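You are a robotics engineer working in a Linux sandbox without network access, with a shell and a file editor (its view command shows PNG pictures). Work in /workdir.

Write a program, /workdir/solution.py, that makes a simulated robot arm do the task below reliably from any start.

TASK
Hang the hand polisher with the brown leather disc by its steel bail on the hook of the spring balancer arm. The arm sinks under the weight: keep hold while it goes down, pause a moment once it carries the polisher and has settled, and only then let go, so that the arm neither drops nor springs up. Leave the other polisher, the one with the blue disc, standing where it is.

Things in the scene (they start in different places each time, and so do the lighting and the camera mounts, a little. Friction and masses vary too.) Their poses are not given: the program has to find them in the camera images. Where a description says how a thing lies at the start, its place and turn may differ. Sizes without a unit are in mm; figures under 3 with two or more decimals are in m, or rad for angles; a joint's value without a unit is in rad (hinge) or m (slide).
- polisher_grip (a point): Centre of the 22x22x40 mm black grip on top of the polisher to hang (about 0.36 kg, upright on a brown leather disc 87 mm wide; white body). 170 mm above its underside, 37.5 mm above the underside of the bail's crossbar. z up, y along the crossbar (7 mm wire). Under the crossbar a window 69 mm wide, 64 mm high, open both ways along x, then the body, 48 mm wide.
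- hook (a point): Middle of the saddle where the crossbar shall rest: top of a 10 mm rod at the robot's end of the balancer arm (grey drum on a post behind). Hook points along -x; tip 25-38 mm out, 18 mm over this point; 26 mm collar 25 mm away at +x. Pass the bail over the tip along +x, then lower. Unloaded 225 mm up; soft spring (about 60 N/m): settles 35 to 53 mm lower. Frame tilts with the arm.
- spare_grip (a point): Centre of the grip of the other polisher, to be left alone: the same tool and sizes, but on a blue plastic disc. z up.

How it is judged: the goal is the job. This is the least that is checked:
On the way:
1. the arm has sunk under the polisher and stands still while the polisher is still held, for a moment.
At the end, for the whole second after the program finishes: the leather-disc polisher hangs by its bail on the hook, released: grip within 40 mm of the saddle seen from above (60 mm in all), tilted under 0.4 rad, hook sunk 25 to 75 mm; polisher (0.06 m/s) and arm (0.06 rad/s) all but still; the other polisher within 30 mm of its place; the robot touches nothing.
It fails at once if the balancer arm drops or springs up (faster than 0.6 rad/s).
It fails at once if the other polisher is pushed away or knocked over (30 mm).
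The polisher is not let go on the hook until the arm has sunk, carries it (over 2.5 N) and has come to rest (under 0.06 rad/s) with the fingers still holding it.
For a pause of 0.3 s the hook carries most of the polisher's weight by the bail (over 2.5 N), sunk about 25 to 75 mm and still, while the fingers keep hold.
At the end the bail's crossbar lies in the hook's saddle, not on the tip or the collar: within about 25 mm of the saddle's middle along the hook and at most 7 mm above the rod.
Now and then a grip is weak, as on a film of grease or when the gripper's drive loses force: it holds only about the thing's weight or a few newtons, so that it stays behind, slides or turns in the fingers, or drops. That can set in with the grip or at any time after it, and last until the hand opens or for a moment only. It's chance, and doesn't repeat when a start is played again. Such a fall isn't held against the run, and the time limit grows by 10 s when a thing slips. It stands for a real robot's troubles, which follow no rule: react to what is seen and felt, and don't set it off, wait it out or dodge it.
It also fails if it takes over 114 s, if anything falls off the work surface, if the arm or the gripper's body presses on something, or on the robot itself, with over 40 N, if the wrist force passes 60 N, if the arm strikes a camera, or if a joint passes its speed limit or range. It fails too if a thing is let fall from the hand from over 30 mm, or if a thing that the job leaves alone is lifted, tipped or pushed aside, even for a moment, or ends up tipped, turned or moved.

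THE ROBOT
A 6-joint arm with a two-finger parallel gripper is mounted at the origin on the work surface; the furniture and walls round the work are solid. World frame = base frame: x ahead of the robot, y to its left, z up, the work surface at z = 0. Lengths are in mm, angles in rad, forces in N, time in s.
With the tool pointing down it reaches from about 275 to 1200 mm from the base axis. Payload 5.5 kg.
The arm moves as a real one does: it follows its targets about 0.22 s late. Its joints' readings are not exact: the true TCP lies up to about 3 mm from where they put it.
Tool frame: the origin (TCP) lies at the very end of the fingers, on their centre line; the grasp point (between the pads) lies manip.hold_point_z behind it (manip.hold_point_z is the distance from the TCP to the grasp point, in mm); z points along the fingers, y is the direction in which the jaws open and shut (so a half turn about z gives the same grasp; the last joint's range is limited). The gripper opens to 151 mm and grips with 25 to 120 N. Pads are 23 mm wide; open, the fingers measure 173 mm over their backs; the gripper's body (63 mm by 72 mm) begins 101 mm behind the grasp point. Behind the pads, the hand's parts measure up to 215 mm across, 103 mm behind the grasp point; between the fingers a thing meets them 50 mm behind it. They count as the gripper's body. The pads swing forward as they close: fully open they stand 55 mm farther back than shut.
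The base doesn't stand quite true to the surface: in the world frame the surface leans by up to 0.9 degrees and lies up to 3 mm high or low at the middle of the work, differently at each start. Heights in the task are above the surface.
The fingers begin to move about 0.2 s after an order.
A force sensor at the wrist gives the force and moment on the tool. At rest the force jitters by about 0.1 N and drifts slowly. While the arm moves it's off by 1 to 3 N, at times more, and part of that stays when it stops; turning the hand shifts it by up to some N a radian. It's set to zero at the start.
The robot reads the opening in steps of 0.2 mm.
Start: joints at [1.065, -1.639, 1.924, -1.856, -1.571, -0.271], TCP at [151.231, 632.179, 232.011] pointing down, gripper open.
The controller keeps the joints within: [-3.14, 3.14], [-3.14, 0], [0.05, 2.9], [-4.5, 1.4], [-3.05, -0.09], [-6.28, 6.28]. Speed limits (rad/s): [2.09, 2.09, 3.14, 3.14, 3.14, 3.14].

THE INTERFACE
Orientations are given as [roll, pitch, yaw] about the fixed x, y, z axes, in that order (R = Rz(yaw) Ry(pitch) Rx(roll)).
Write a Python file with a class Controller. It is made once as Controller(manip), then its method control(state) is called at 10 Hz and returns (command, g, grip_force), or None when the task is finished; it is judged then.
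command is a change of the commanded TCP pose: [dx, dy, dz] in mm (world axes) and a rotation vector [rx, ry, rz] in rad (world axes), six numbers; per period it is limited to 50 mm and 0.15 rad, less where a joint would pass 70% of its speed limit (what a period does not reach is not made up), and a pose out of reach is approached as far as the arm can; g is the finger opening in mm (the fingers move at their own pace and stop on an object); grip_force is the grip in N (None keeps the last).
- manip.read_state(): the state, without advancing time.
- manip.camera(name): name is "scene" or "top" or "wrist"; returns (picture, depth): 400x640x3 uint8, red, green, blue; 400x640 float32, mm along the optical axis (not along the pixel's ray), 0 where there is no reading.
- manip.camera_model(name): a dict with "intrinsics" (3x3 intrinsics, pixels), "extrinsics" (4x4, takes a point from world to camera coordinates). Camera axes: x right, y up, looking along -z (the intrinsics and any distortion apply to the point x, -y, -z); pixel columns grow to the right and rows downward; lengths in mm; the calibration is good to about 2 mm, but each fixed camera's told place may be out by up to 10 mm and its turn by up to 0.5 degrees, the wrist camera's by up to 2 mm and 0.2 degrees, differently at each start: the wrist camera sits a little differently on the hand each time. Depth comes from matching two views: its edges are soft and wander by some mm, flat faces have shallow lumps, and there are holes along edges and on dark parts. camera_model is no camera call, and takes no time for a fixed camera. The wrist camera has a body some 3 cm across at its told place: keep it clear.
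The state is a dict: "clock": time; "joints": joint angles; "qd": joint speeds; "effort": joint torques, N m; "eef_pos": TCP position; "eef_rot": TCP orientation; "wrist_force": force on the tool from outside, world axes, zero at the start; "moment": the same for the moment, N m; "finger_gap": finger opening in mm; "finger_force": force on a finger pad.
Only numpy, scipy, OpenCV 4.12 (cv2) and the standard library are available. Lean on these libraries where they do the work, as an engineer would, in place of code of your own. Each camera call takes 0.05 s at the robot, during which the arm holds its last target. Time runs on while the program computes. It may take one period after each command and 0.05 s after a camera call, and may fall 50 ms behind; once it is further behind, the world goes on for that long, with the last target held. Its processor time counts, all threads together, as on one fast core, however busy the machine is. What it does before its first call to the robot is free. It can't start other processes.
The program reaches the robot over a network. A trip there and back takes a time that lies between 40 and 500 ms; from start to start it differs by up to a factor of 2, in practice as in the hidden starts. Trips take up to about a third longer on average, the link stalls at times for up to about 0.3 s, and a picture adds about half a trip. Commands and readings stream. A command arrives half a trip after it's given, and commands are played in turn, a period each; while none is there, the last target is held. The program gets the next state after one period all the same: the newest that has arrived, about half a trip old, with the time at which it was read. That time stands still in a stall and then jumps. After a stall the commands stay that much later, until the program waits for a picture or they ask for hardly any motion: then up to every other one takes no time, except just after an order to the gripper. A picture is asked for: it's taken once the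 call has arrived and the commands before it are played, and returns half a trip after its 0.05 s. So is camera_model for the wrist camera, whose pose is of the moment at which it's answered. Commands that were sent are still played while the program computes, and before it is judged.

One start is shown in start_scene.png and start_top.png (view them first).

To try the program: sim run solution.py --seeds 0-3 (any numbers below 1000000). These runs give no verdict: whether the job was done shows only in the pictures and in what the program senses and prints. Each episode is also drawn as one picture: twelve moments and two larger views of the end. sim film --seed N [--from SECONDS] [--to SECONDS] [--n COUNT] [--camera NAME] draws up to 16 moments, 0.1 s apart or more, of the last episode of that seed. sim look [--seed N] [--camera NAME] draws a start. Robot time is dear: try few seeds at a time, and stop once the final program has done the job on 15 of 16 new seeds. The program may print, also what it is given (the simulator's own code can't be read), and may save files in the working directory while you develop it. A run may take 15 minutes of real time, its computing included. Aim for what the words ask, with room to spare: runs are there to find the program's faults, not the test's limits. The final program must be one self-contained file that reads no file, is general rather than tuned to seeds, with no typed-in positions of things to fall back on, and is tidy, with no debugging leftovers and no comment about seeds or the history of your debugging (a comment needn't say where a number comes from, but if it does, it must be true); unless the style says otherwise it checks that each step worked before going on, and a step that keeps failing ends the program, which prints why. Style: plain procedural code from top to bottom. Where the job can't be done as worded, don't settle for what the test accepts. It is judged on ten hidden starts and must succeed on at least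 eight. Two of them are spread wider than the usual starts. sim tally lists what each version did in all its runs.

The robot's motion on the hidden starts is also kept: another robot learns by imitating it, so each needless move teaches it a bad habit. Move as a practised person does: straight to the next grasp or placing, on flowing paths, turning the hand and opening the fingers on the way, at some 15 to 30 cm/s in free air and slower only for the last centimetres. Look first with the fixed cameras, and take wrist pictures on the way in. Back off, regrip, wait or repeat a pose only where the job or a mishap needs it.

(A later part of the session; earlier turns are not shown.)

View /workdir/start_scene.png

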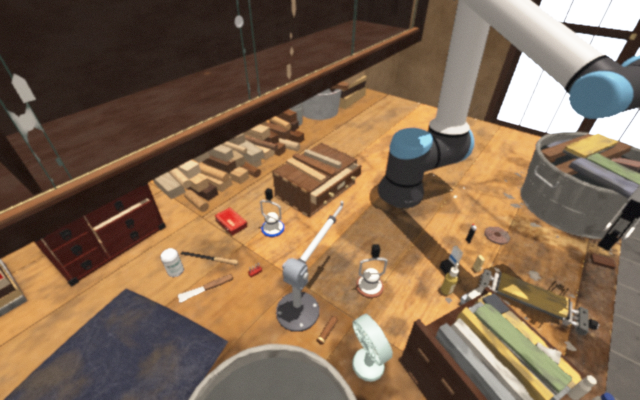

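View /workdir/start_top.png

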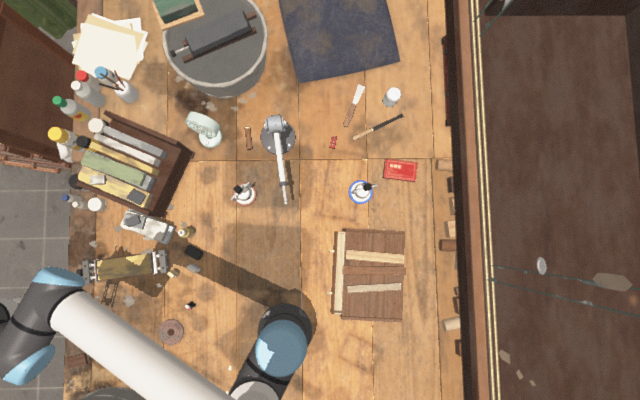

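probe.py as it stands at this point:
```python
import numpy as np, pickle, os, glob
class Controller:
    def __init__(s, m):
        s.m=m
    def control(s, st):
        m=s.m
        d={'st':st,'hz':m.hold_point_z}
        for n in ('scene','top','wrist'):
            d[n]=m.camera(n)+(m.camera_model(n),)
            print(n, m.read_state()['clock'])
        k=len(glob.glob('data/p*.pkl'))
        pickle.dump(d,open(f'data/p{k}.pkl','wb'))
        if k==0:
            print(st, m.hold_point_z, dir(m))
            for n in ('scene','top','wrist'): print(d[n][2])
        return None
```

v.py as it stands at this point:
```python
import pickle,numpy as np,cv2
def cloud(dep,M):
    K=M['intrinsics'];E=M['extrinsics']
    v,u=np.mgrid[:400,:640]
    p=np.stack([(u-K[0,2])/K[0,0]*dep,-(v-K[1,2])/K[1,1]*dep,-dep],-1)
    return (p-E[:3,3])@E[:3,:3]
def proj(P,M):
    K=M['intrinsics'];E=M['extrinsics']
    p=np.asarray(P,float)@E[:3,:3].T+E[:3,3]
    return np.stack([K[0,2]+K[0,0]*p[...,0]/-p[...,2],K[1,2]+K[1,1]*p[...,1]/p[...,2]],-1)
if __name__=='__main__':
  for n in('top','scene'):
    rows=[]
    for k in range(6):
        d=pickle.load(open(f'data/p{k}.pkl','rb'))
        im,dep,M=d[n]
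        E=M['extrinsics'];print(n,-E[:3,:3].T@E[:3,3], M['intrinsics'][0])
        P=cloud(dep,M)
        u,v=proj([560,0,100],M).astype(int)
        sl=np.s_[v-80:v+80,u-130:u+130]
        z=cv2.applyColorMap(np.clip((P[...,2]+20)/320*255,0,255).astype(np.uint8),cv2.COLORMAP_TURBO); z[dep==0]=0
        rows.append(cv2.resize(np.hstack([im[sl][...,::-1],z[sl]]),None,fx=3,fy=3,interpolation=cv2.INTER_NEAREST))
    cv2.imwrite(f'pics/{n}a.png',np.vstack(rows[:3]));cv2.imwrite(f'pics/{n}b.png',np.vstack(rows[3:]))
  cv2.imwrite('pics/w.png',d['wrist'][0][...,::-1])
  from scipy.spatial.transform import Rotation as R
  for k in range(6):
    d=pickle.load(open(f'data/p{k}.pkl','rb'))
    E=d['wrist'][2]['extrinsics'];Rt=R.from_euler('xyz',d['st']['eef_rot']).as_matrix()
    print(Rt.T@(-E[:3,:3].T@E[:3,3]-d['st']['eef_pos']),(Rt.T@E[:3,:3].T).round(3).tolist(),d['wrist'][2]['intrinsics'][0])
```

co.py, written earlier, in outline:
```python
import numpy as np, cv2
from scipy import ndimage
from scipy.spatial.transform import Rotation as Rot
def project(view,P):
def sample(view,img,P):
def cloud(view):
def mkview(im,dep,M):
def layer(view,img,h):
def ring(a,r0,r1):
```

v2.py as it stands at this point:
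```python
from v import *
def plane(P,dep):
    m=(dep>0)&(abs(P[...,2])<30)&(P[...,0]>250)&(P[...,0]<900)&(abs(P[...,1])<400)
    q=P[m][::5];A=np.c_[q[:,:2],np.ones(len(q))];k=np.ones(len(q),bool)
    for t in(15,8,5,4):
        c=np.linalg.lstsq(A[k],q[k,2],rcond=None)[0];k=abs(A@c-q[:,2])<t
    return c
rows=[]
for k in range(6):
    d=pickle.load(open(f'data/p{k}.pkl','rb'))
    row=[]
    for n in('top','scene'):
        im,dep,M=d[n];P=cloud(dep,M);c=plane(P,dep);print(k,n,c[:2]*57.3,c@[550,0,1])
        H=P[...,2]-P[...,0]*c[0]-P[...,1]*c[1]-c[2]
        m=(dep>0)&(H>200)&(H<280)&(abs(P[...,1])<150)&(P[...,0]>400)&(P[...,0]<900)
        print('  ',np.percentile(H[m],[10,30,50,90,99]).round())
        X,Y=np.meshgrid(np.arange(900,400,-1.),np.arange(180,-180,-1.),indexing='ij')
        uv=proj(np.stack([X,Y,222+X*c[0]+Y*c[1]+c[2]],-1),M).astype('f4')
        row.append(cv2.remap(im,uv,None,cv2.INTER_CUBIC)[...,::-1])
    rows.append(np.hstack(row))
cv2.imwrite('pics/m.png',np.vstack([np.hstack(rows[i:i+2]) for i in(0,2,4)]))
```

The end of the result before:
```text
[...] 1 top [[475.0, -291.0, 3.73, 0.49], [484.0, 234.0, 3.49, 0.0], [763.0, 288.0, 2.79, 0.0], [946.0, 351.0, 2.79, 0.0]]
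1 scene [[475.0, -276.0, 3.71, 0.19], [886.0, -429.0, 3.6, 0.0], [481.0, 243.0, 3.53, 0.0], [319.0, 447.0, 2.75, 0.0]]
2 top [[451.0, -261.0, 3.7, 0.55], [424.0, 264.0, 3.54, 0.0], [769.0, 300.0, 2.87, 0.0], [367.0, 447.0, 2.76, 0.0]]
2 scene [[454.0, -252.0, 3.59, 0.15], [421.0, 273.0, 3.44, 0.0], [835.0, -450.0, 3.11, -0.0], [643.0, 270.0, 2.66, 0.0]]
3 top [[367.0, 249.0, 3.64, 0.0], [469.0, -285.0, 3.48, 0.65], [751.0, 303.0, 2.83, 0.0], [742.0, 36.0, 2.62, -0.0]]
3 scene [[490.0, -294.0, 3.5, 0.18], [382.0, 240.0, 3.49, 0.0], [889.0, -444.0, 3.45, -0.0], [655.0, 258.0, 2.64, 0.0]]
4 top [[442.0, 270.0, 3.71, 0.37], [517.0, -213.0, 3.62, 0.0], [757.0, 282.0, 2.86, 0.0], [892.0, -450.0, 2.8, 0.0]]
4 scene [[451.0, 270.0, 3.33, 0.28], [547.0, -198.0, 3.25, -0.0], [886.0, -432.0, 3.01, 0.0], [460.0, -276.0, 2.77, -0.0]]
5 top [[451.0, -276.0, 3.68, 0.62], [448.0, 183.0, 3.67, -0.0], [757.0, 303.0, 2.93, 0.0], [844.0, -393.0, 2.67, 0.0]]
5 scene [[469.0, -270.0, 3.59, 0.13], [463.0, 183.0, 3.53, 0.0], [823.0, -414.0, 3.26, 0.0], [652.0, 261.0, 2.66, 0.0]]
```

```bash
cd /workdir; sed '/^if __name__/,$d' co.py > probe.py; cat >> probe.py <<'E'
import pickle
def job(m):
    st=m.read_state();pos=st['eef_pos'].copy();yaw=st['eef_rot'][2]
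    D={'top':m.camera('top')+(m.camera_model('top'),),'scene':m.camera('scene')+(m.camera_model('scene'),),'w':[],'log':[]}
    c=polishers(mkview(*D['top']))[:2];p=c[c[:,3].argmin()]
    for tgt,y,g in (([pos[0]+60,pos[1]-90,330],1.,60),([p[0],p[1],300],0,60),([p[0],p[1],260],0.8,60),([500,0,300],0,22)):
        d=np.array(tgt)-pos;n=int(max(np.linalg.norm(d)/15,abs(y-yaw)/.07,6))
        s=np.linspace(0,1,n+1);s=s*s*(3-2*s)
        for ds in np.diff(s):
            st=yield (np.r_[d*ds,0,0,(y-yaw)*ds],g,40);D['log'].append(st)
        pos=pos+d;yaw=y
        if y==1.: continue
        for i in range(8):
            st=yield (np.zeros(6),g,40);D['log'].append(st)
        D['w'].append(m.camera('wrist')+(m.camera_model('wrist'),m.read_state()))
    pickle.dump(D,open('data/q%d.pkl'%p[0],'wb'));print(p)
class Controller:
    def __init__(s,m): s.j=job(m);s.first=True
    def control(s,st):
        try:
            if s.first: s.first=False;return next(s.j)
            return s.j.send(st)
        except StopIteration: return None
E
sed -i 's/(\[p\[0\],p\[1\],260\],0.8,60)/([p[0],p[1],275],0.8,60)/' probe.py
sim run probe.py --seeds 6-7; ls data pics
python3 -c "
import pickle,glob,cv2,numpy as np
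from v import *
for i,f in enumerate(sorted(glob.glob('data/q*'))):
    D=pickle.load(open(f,'rb'));r=[]
    for im,dep,M,st in D['w']:
        P=cloud(dep,M);z=cv2.applyColorMap(np.clip((P[...,2]+20)/320*255,0,255).astype(np.uint8),cv2.COLORMAP_TURBO); z[dep==0]=0
        r.append(np.hstack([im[...,::-1],z]))
    cv2.imwrite(f'pics/q{i}.png',np.vstack(r))
"
```

View /workdir/pics/q0.png

View /workdir/pics/q1.png

```text
seed 6: ran (18.49 s, 0.07 s of it while the program computed)
  peaks (forces smoothed over 0.04 s; joint_speed as a share of its limit): {'wrist_N': 1.62, 'joint_speed': 0.35}
  printed:
    [ 4.84000000e+02 -2.61000000e+02  3.13639832e+00 -3.63310753e-18]
seed 7: ran (15.13 s, 0.07 s of it while the program computed)
  peaks (forces smoothed over 0.04 s; joint_speed as a share of its limit): {'wrist_N': 1.65, 'joint_speed': 0.32}
  printed:
    [484.         177.           3.44247198   0.        ]
seed 6 drawn, picture: /workdir/pics/film_8_6.png
seed 7 drawn, picture: /workdir/pics/film_8_7.png
2 run
data:
p0.pkl
p1.pkl
p2.pkl
p3.pkl
p4.pkl
p5.pkl
q484.pkl

pics:
film_8_6.png
film_8_7.png
look_1.png
look_10.png
look_11.png
look_12.png
look_2.png
look_3.png
look_4.png
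look_5.png
look_6.png
look_7.png
look_8.png
look_9.png
m.png
scenea.png
sceneb.png
topa.png
topb.png
w.png
```

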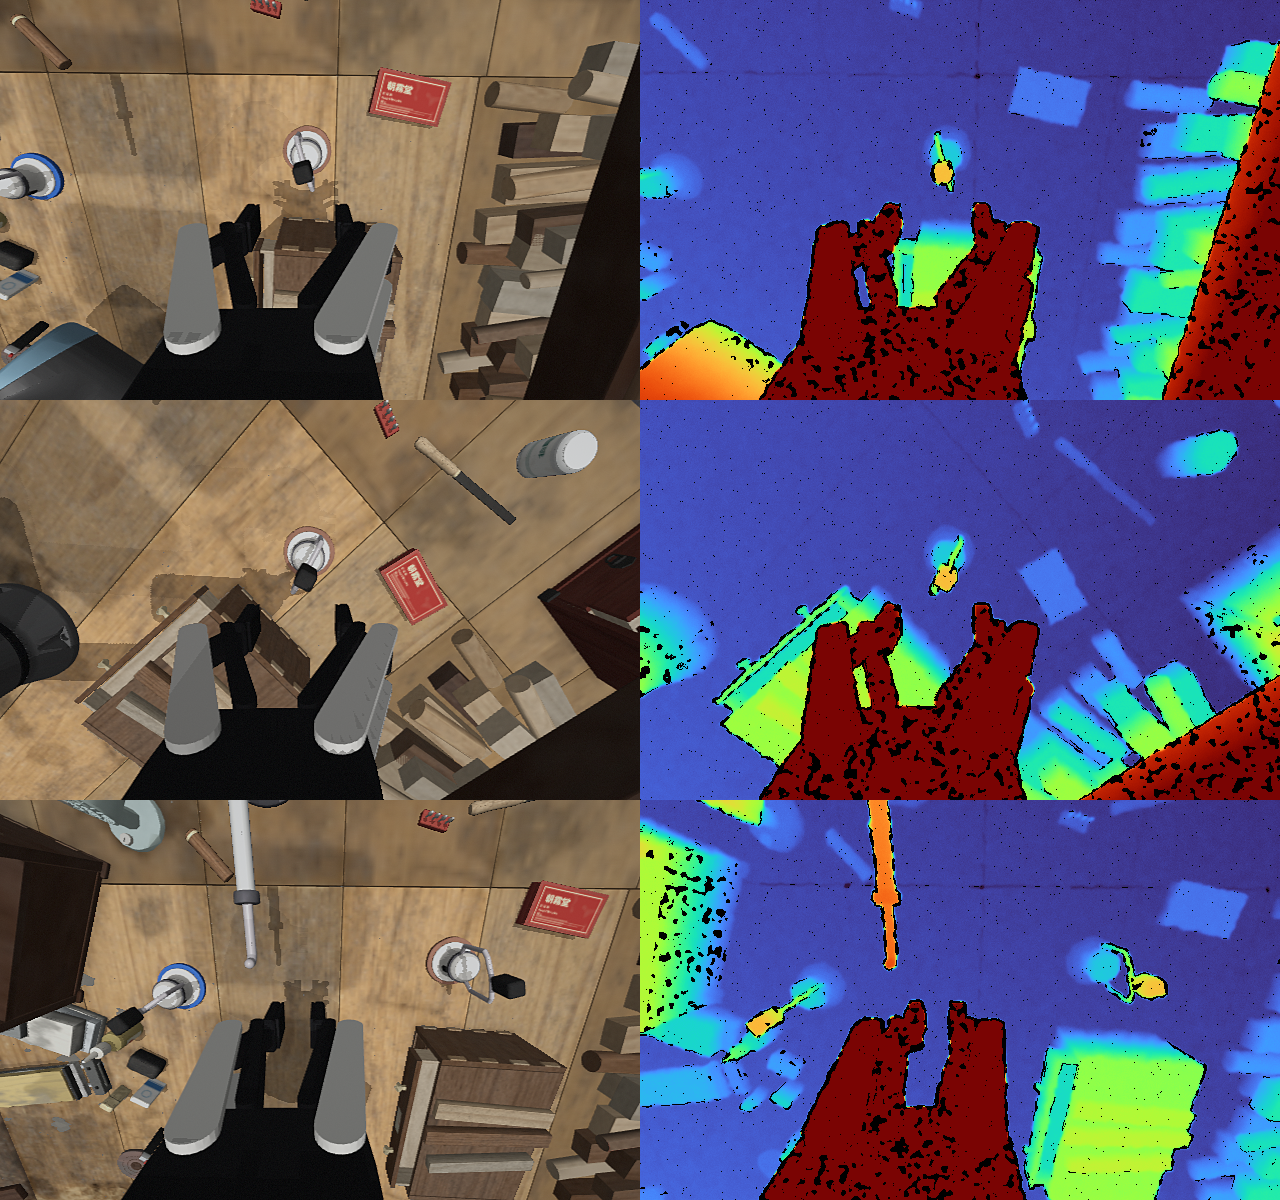

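```text
The path /workdir/pics/q1.png does not exist. Please provide a valid path.
```

```bash
cd /workdir; python3 -c "import matplotlib" ; cat > v3.py <<'E'
from co import *
import pickle
D=pickle.load(open('data/q484.pkl','rb'))
def plot(pts,x0,x1,y0,y1,s,col=None,step=20):
    im=np.full((int((y1-y0)*s),int((x1-x0)*s),3),255,np.uint8)
    for x in range(int(np.ceil(x0/step))*step,int(x1),step): cv2.line(im,(int((x-x0)*s),0),(int((x-x0)*s),9999),(220,220,220));cv2.putText(im,str(x),(int((x-x0)*s),10),0,.35,(0,0,200))
    for y in range(int(np.ceil(y0/step))*step,int(y1),step): cv2.line(im,(0,int((y1-y)*s)),(9999,int((y1-y)*s)),(220,220,220));cv2.putText(im,str(y),(0,int((y1-y)*s)),0,.35,(0,0,200))
    for p in pts: cv2.circle(im,(int((p[0]-x0)*s),int((y1-p[1])*s)),1,(0,0,0),-1)
    return cv2.copyMakeBorder(im,0,max(0,500-im.shape[0]),0,max(0,500-im.shape[1]),0)[:500,:500]
if __name__=='__main__':
  out=[]
  for i in (0,2):
    im,dep,M,st=D['w'][i];v=mkview(im,dep,M);P=cloud(v);print(v['plane'],v['plane']@[480,-200,1],st['finger_gap'])
    T=(P-st['eef_pos'])@Rot.from_euler('xyz',st['eef_rot']).as_matrix()
    m=(dep>0)&(dep<250)&(abs(T[...,1])<110)
    out+=[plot(T[m][::5][:,[1,2]],-100,100,-180,20,2.5),plot(T[m][::5][:,[0,2]],-100,100,-180,20,2.5)]
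  H=v['height'];m=(H>150)&(H<270)&(abs(P[...,1]-50)<80)&(P[...,0]>480);q=np.c_[P[m][:,:2],H[m]]
  out+=[plot(q[:,[0,2]],500,700,120,320,2.5),plot(q[:,[0,1]],500,700,-40,160,2.5)]
  for i in (0,1):
    im,dep,M,st=D['w'][i];v=mkview(im,dep,M);P=cloud(v);H=v['height'];m=(H>-5)&(H<220)&(np.hypot(P[...,0]-484,P[...,1]+261)<60);q=np.c_[P[m][:,:2]-[484,-261],H[m]]
    out+=[plot(q[:,[0,2]],-100,100,0,200,2.5),plot(q[q[:,2]>115][:,[0,1]],-50,50,-50,50,5)]
  v=mkview(*D['top']);P=cloud(v);m=(v['depth']>0)&(P[...,0]>300)&(P[...,0]<650)
  out+=[plot(P[m][::3][:,[1,2]],-800,200,0,1000,.5,step=100),plot(P[m][::3][:,[1,2]],0,1000,0,1000,.5,step=100)]
  cv2.imwrite('pics/m.png',np.vstack([np.hstack(out[i:i+4]) for i in(0,4,8)]))
  a=[cv2.resize(x,None,fx=4,fy=4,interpolation=cv2.INTER_CUBIC) for x in(D['w'][0][0][100:220,250:370],D['w'][2][0][60:180,190:310],D['w'][2][0][110:230,415:535])]
  cv2.imwrite('pics/n.png',np.hstack(a)[...,::-1])
E
python3 v3.py
```

View /workdir/pics/m.png

View /workdir/pics/n.png

View /workdir/pics/film_8_7.png

```text
[-0.01228938  0.01010246 10.06851098] 2.149114685558004 59.903999999999996
[-0.01433175  0.00995909  9.41509669] 0.5440366488453385 22.08
Traceback (most recent call last):
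  File "<string>", line 1, in <module>
    import matplotlib
ModuleNotFoundError: No module named 'matplotlib'
```

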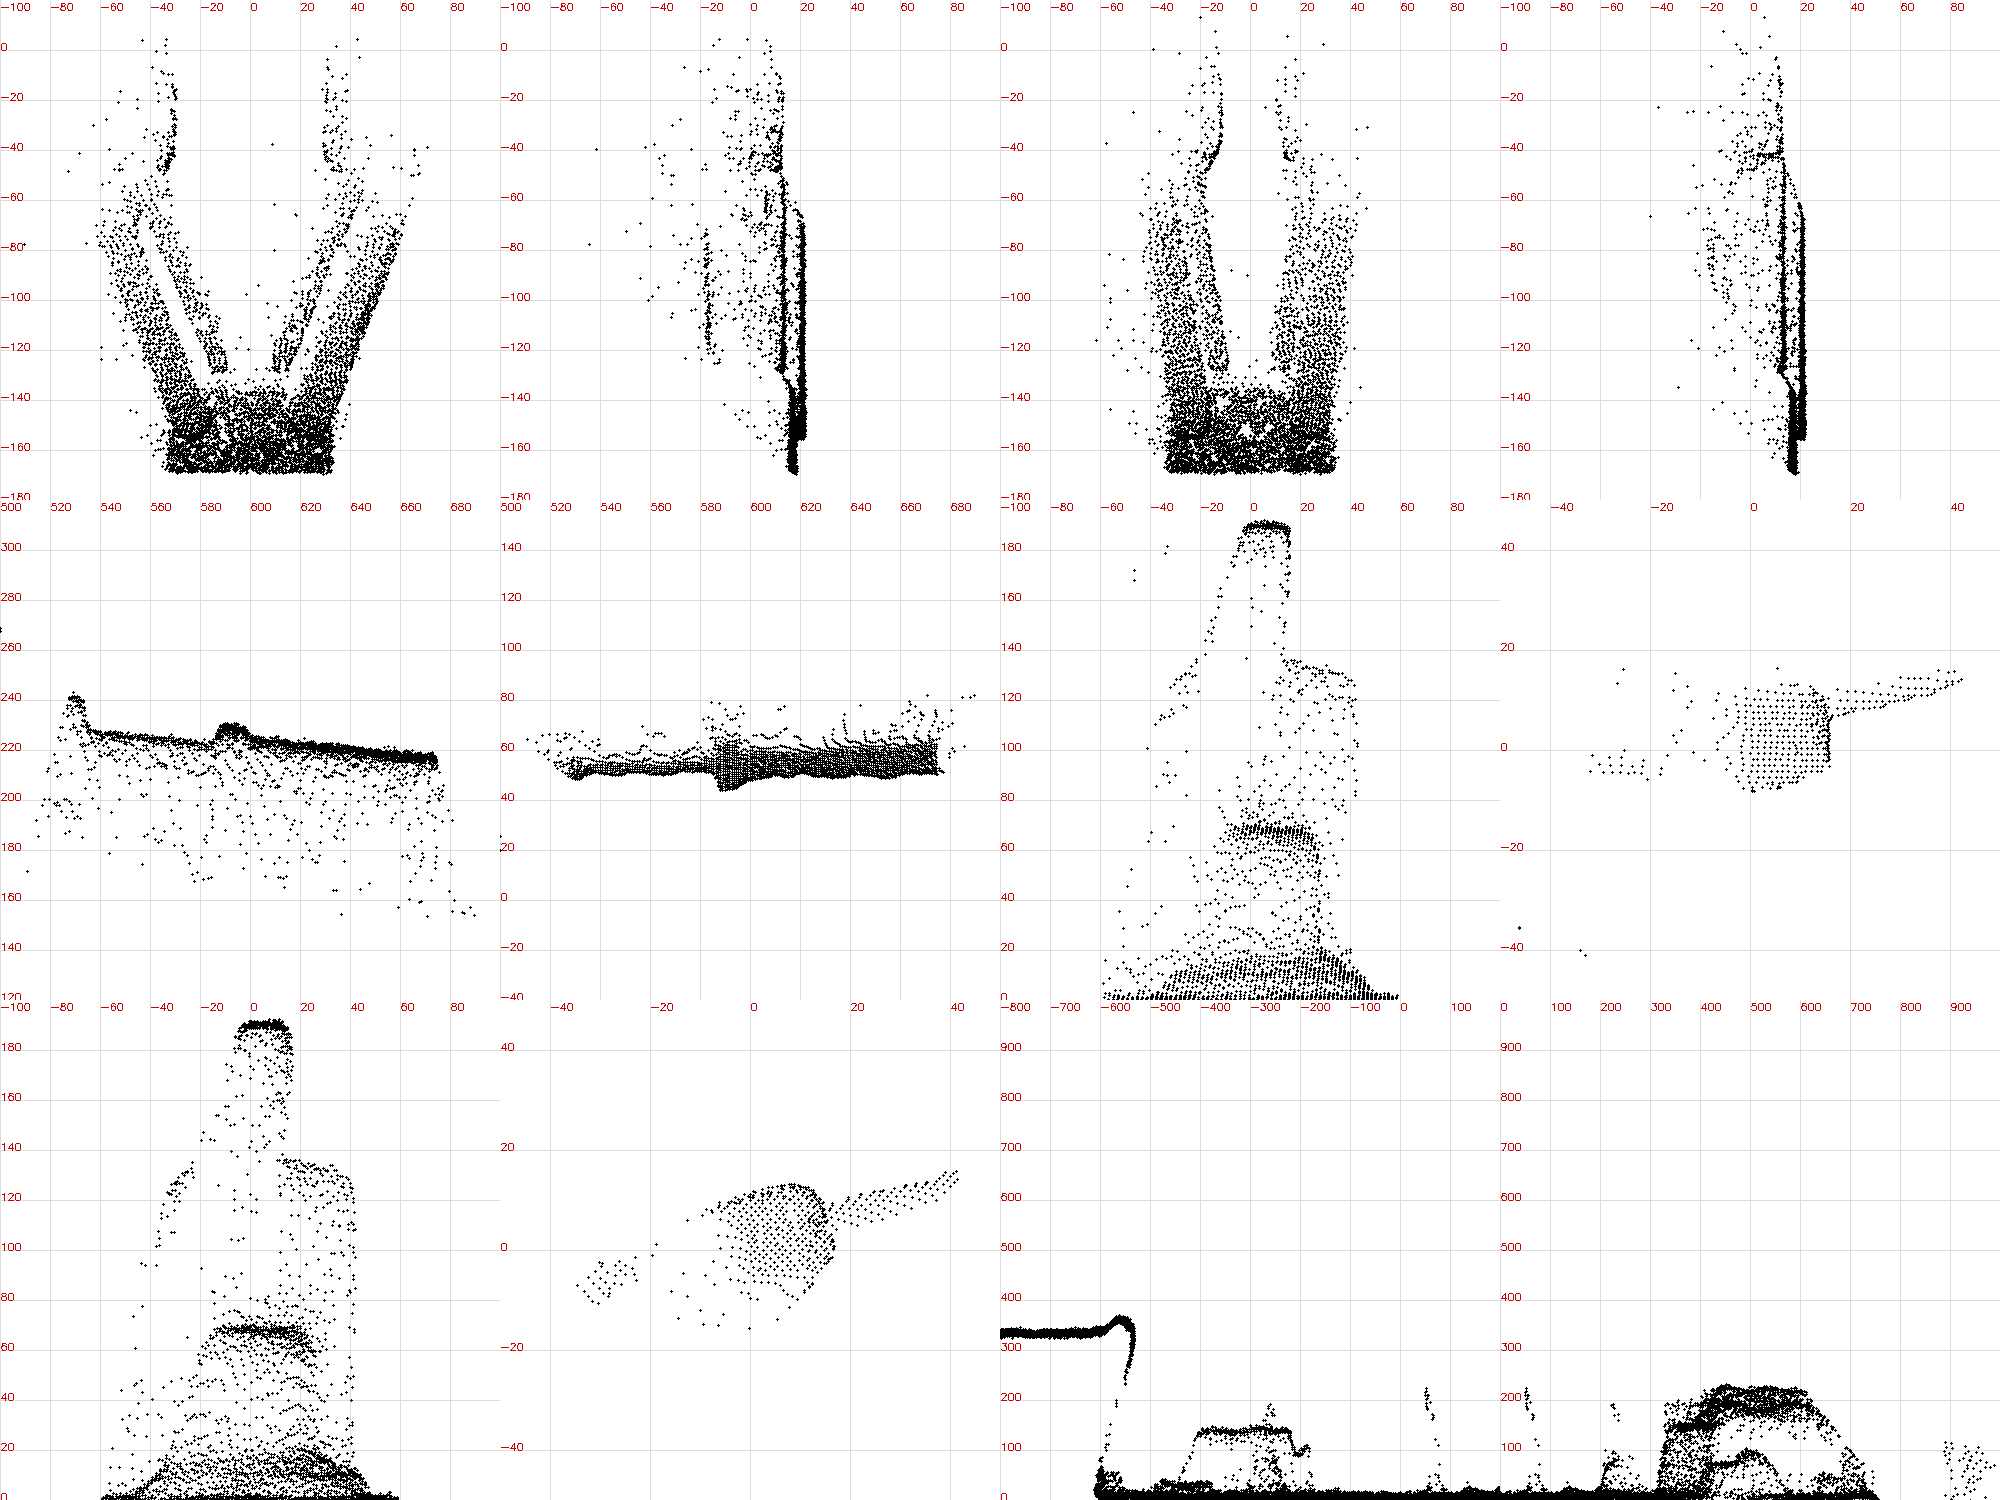

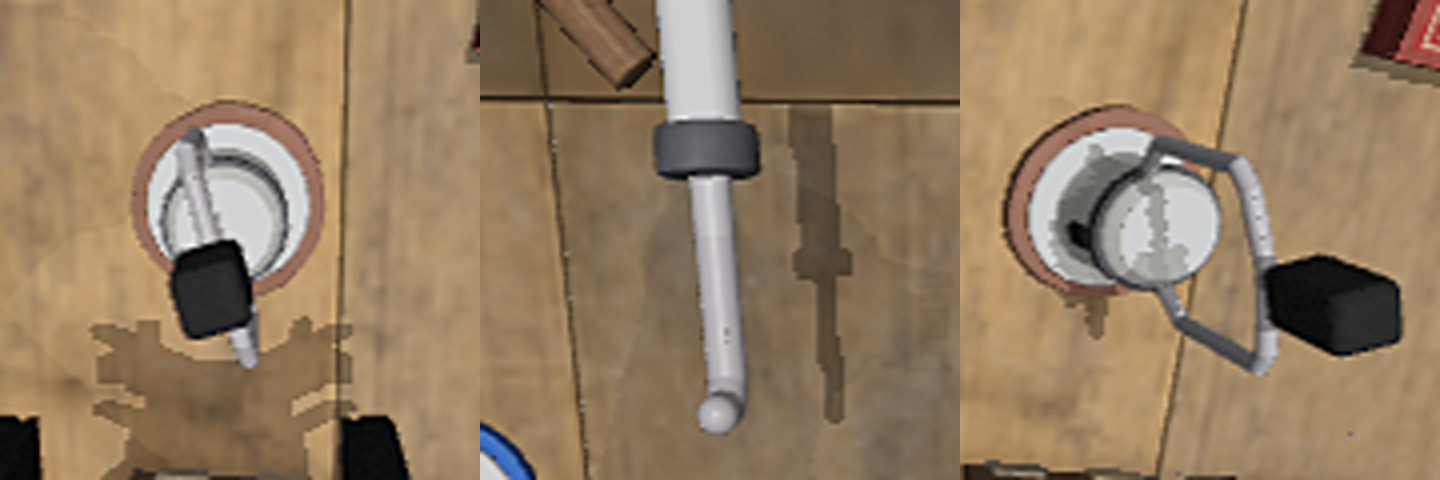

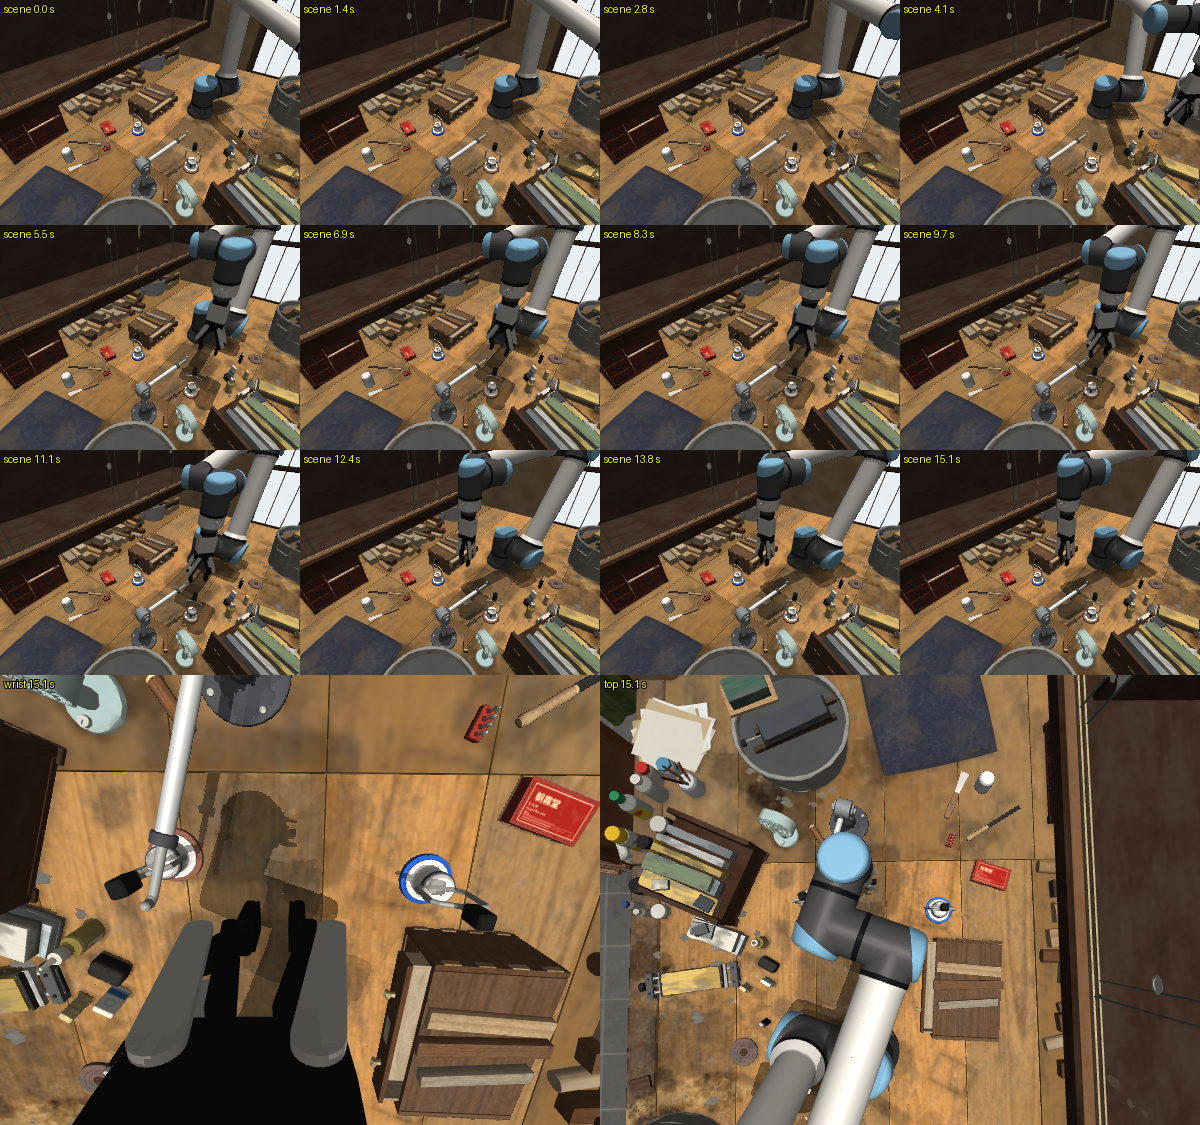

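```bash
cd /workdir; python3 -c "
import pickle,numpy as np
np.set_printoptions(precision=2,suppress=True,linewidth=200)
D=pickle.load(open('data/q484.pkl','rb'))
for s in D['log'][::2]: print('%.2f'%s['clock'],s['eef_pos'],'%.2f'%s['eef_rot'][2],s['wrist_force'],s['moment'],s['effort'][1:4],s['finger_gap'])
for w in D['w']:print(w[3]['eef_pos'])
"
for s in $(seq 18 57); do sim look --seed $s --camera top >/dev/null; done;  python3 -c "
import cv2,numpy as np
ims=[cv2.imread(f'pics/look_{i}.png') for i in range(13,53)]
c=[cv2.resize(i[90:250,200:400],None,fx=1.5,fy=1.5,interpolation=cv2.INTER_CUBIC) for i in ims]
cv2.imwrite('pics/m.png',np.vstack([np.hstack(c[i:i+5]) for i in range(0,40,5)]))"
```

View /workdir/pics/m.png

```text
1.55 [151.23 632.18 232.01] 1.34 [0.08 0.05 0.02] [-0.    0.01 -0.  ] [-39.74 -47.27  -4.56] 150.72
1.77 [151.23 632.17 232.01] 1.34 [0.03 0.03 0.06] [ 0. -0. -0.] [-39.74 -47.27  -4.55] 150.72
1.95 [151.24 632.18 232.02] 1.34 [-0.06  0.03  0.05] [ 0.  0. -0.] [-39.76 -47.27  -4.56] 150.72
2.17 [153.03 629.32 234.85] 1.33 [-0.36  0.44 -1.07] [0.1  0.08 0.  ] [-44.62 -48.69  -4.3 ] 147.264
2.36 [160.5  618.35 246.84] 1.28 [-1.04  1.13 -0.67] [0.12 0.08 0.01] [-43.58 -49.45  -4.2 ] 122.88000000000001
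2.57 [177.13 594.38 273.5 ] 1.19 [0.64 0.16 0.3 ] [0.04 0.02 0.  ] [-34.53 -48.83  -4.43] 83.328
2.78 [196.24 566.2  304.62] 1.09 [ 0.37 -1.35  0.5 ] [-0.05 -0.06 -0.  ] [-25.59 -47.39  -4.74] 60.096000000000004
2.96 [206.44 550.42 321.7 ] 1.03 [-0.   -1.17  0.36] [-0.11 -0.06 -0.  ] [-22.14 -46.52  -4.92] 59.903999999999996
3.16 [210.83 542.5  328.41] 1.00 [0.08 0.67 0.55] [ 0.02 -0.01 -0.01] [-26.11 -47.87  -4.63] 59.903999999999996
3.32 [212.85 537.28 329.4 ] 0.99 [0.02 0.27 0.15] [0.03 0.01 0.  ] [-26.7  -48.35  -4.54] 59.903999999999996
3.57 [217.47 524.02 329.29] 0.98 [-0.25 -0.19 -0.23] [0.06 0.03 0.01] [-25.28 -48.53  -4.49] 59.903999999999996
3.77 [223.26 507.2  328.74] 0.96 [-0.4  -0.02  0.42] [0.03 0.   0.01] [-22.83 -48.62  -4.5 ] 59.903999999999996
3.98 [230.45 486.37 328.03] 0.93 [0.17 0.79 0.01] [ 0.04  0.02 -0.  ] [-19.84 -48.72  -4.49] 59.903999999999996
4.14 [237.48 465.9  327.3 ] 0.91 [ 0.28 -0.08 -0.15] [-0.02 -0.02 -0.02] [-15.17 -49.16  -4.59] 59.903999999999996
4.36 [247.37 437.09 326.26] 0.87 [0.24 1.16 0.45] [0.04 0.01 0.  ] [-13.36 -48.83  -4.48] 59.903999999999996
4.56 [258.1  405.96 325.15] 0.83 [-0.4  -0.15  0.04] [0.05 0.01 0.01] [ -9.01 -48.99  -4.51] 59.903999999999996
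4.75 [269.42 373.04 323.94] 0.79 [ 0.15 -0.14  0.52] [0.03 0.   0.  ] [ -4.84 -49.07  -4.52] 59.903999999999996
4.97 [283.17 332.99 322.43] 0.74 [ 0.35 -0.03  0.17] [0.02 0.02 0.01] [ -0.15 -49.13  -4.56] 59.903999999999996
5.14 [294.86 298.88 321.15] 0.70 [ 0.41 -0.27 -0.62] [ 0.04 -0.    0.  ] [  3.29 -49.16  -4.58] 59.903999999999996
5.38 [311.66 249.8  319.26] 0.64 [ 1.13 -0.21 -0.49] [ 0.03  0.01 -0.  ] [  7.69 -49.18  -4.63] 59.903999999999996
5.54 [322.96 216.74 317.98] 0.59 [ 0.52 -0.51  1.7 ] [ 0.02 -0.01  0.01] [  9.82 -49.19  -4.65] 59.903999999999996
5.77 [339.26 169.   316.13] 0.54 [-1.09 -0.08  1.11] [0.03 0.01 0.01] [ 12.09 -49.18  -4.7 ] 59.903999999999996
5.95 [352.62 129.83 314.59] 0.49 [0.3  0.43 0.7 ] [ 0.02 -0.01  0.  ] [ 12.46 -49.28  -4.72] 59.903999999999996
6.11 [364.08  96.05 313.34] 0.44 [-1.08 -0.17  0.25] [ 0.02 -0.01  0.01] [ 12.26 -49.17  -4.68] 59.903999999999996
6.38 [383.7   38.09 311.22] 0.37 [-0.15  0.36  0.54] [-0.01 -0.01 -0.  ] [ 10.25 -49.22  -4.66] 59.903999999999996
6.54 [394.68   5.51 310.03] 0.33 [-0.14 -0.51  0.16] [-0.01 -0.01  0.01] [  8.19 -49.23  -4.63] 59.903999999999996
6.76 [409.18 -37.64 308.46] 0.28 [ 0.67 -0.14 -0.49] [ 0.01 -0.03  0.01] [  4.72 -49.23  -4.59] 59.903999999999996
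6.95 [421.37 -74.   307.13] 0.23 [0.16 0.02 0.97] [-0.02 -0.02  0.  ] [  1.2  -49.18  -4.57] 59.903999999999996
7.15 [ 433.33 -109.71  305.82] 0.19 [ 0.21 -0.68  0.31] [-0.02 -0.02  0.01] [ -2.7  -49.11  -4.53] 59.903999999999996
7.36 [ 444.81 -143.98  304.55] 0.15 [ 0.09 -0.22  1.18] [-0.01 -0.03  0.01] [ -6.78 -49.    -4.52] 59.903999999999996
7.58 [ 455.5  -175.92  303.34] 0.11 [-0.14 -1.41 -0.16] [-0.02 -0.02 -0.  ] [-10.86 -48.87  -4.5 ] 59.903999999999996
7.73 [ 462.41 -196.55  302.54] 0.08 [ 0.52 -0.92  0.35] [-0.03 -0.03 -0.01] [-13.45 -48.8   -4.5 ] 59.903999999999996
7.97 [ 471.04 -222.3   301.53] 0.05 [ 0.09 -1.08  0.14] [-0.03 -0.02  0.01] [-17.19 -48.63  -4.48] 59.903999999999996
8.16 [ 476.58 -238.83  300.88] 0.03 [ 0.15 -0.52  0.34] [-0.04 -0.03  0.  ] [-19.55 -48.51  -4.48] 59.903999999999996
8.36 [ 480.72 -251.23  300.38] 0.01 [ 0.11 -0.84  0.36] [-0.03 -0.04  0.02] [-21.42 -48.43  -4.49] 59.903999999999996
8.54 [ 482.93 -257.83  300.12] 0.00 [ 0.24 -0.44  0.38] [-0.04 -0.02  0.01] [-22.27 -48.44  -4.49] 59.903999999999996
8.77 [ 483.82 -260.5   300.02] 0.00 [ 0.13 -0.29  0.13] [-0.   -0.02  0.01] [-21.19 -48.65  -4.55] 59.903999999999996
10.22 [ 483.99 -260.99  300.  ] 0.00 [ 0.26 -0.29  0.11] [ 0.01 -0.02  0.01] [-20.73 -48.75  -4.56] 59.903999999999996
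10.40 [ 483.99 -261.    299.99] 0.00 [ 0.08 -0.33  0.16] [ 0.01 -0.02  0.02] [-20.72 -48.74  -4.56] 59.903999999999996
10.62 [ 484.   -261.    300.01] 0.00 [ 0.19 -0.24  0.11] [ 0.   -0.02  0.02] [-20.71 -48.71  -4.58] 59.903999999999996
10.82 [ 484.01 -261.01  299.45] 0.02 [ 0.2  -0.46 -0.01] [ 0.   -0.01  0.01] [-20.42 -48.25  -4.62] 59.903999999999996
11.04 [ 484.02 -261.02  296.07] 0.13 [-0.17 -0.14  0.97] [ 0.01 -0.03  0.01] [-20.46 -48.24  -4.62] 59.903999999999996
11.18 [ 484.01 -261.01  292.54] 0.24 [ 0.86 -0.81  0.39] [ 0.   -0.01  0.01] [-20.61 -48.39  -4.59] 59.903999999999996
11.43 [ 484.   -261.01  284.43] 0.50 [0.09 0.1  0.33] [ 0.02 -0.02 -0.01] [-21.   -48.72  -4.55] 59.903999999999996
11.53 [ 483.99 -260.99  281.45] 0.59 [0.35 0.06 1.  ] [ 0.02 -0.02  0.01] [-21.18 -48.85  -4.53] 59.903999999999996
11.79 [ 483.97 -260.98  276.29] 0.76 [ 0.3  -0.35  0.33] [ 0.   -0.01  0.  ] [-21.43 -49.03  -4.52] 59.903999999999996
13.38 [ 483.99 -261.    275.  ] 0.80 [ 0.01 -0.19  0.1 ] [ 0.02 -0.01 -0.01] [-21.06 -48.47  -4.57] 59.903999999999996
13.55 [ 483.99 -261.    275.  ] 0.80 [-0.13 -0.27  0.12] [ 0.01 -0.01 -0.  ] [-21.07 -48.46  -4.57] 59.903999999999996
13.77 [ 484.   -261.    274.99] 0.80 [-0.06 -0.13  0.14] [ 0.01 -0.01 -0.01] [-21.13 -48.45  -4.57] 59.903999999999996
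13.93 [ 484.06 -259.88  275.08] 0.80 [ 0.02 -0.64 -0.26] [-0.05 -0.01 -0.01] [-22.79 -48.18  -4.47] 59.327999999999996
14.18 [ 484.91 -247.3   276.26] 0.76 [ 0.46 -0.62  0.33] [-0.09 -0.02 -0.01] [-23.38 -48.21  -4.41] 22.656
14.38 [ 486.68 -221.84  278.76] 0.68 [-0.91 -1.41  0.2 ] [-0.09 -0.02 -0.  ] [-20.67 -48.44  -4.43] 22.08
14.57 [ 488.97 -189.14  281.92] 0.58 [ 0.35 -0.97  0.04] [-0.06 -0.02 -0.01] [-16.99 -48.74  -4.51] 22.08
14.59 [ 489.32 -184.09  282.39] 0.56 [ 0.65 -0.45  0.39] [-0.07 -0.02 -0.  ] [-16.59 -48.76  -4.52] 22.08
14.97 [ 494.67 -100.83  290.41] 0.31 [-0.61  1.28  0.33] [ 0.31 -0.05  0.  ] [ -7.76 -48.87  -4.85] 22.08
15.16 [495.46 -79.65 292.42] 0.25 [ 0.44 -0.63 -0.01] [-0.13  0.01  0.01] [-13.51 -49.04  -4.49] 22.08
15.38 [497.36 -49.72 295.22] 0.15 [-0.09  0.57  0.08] [ 0.   -0.02  0.01] [-11.36 -48.96  -4.58] 22.08
15.57 [498.91 -23.59 297.77] 0.07 [-0.39  0.5  -0.39] [ 0.1  -0.02  0.01] [-10.6  -48.77  -4.63] 22.08
15.78 [499.79  -5.88 299.47] 0.02 [ 0.41 -0.34  0.25] [ 0.11 -0.02  0.  ] [-11.04 -48.72  -4.66] 22.08
[ 483.99 -260.99  300.  ]
[ 483.99 -261.    275.  ]
[499.99   0.01 300.  ]
```

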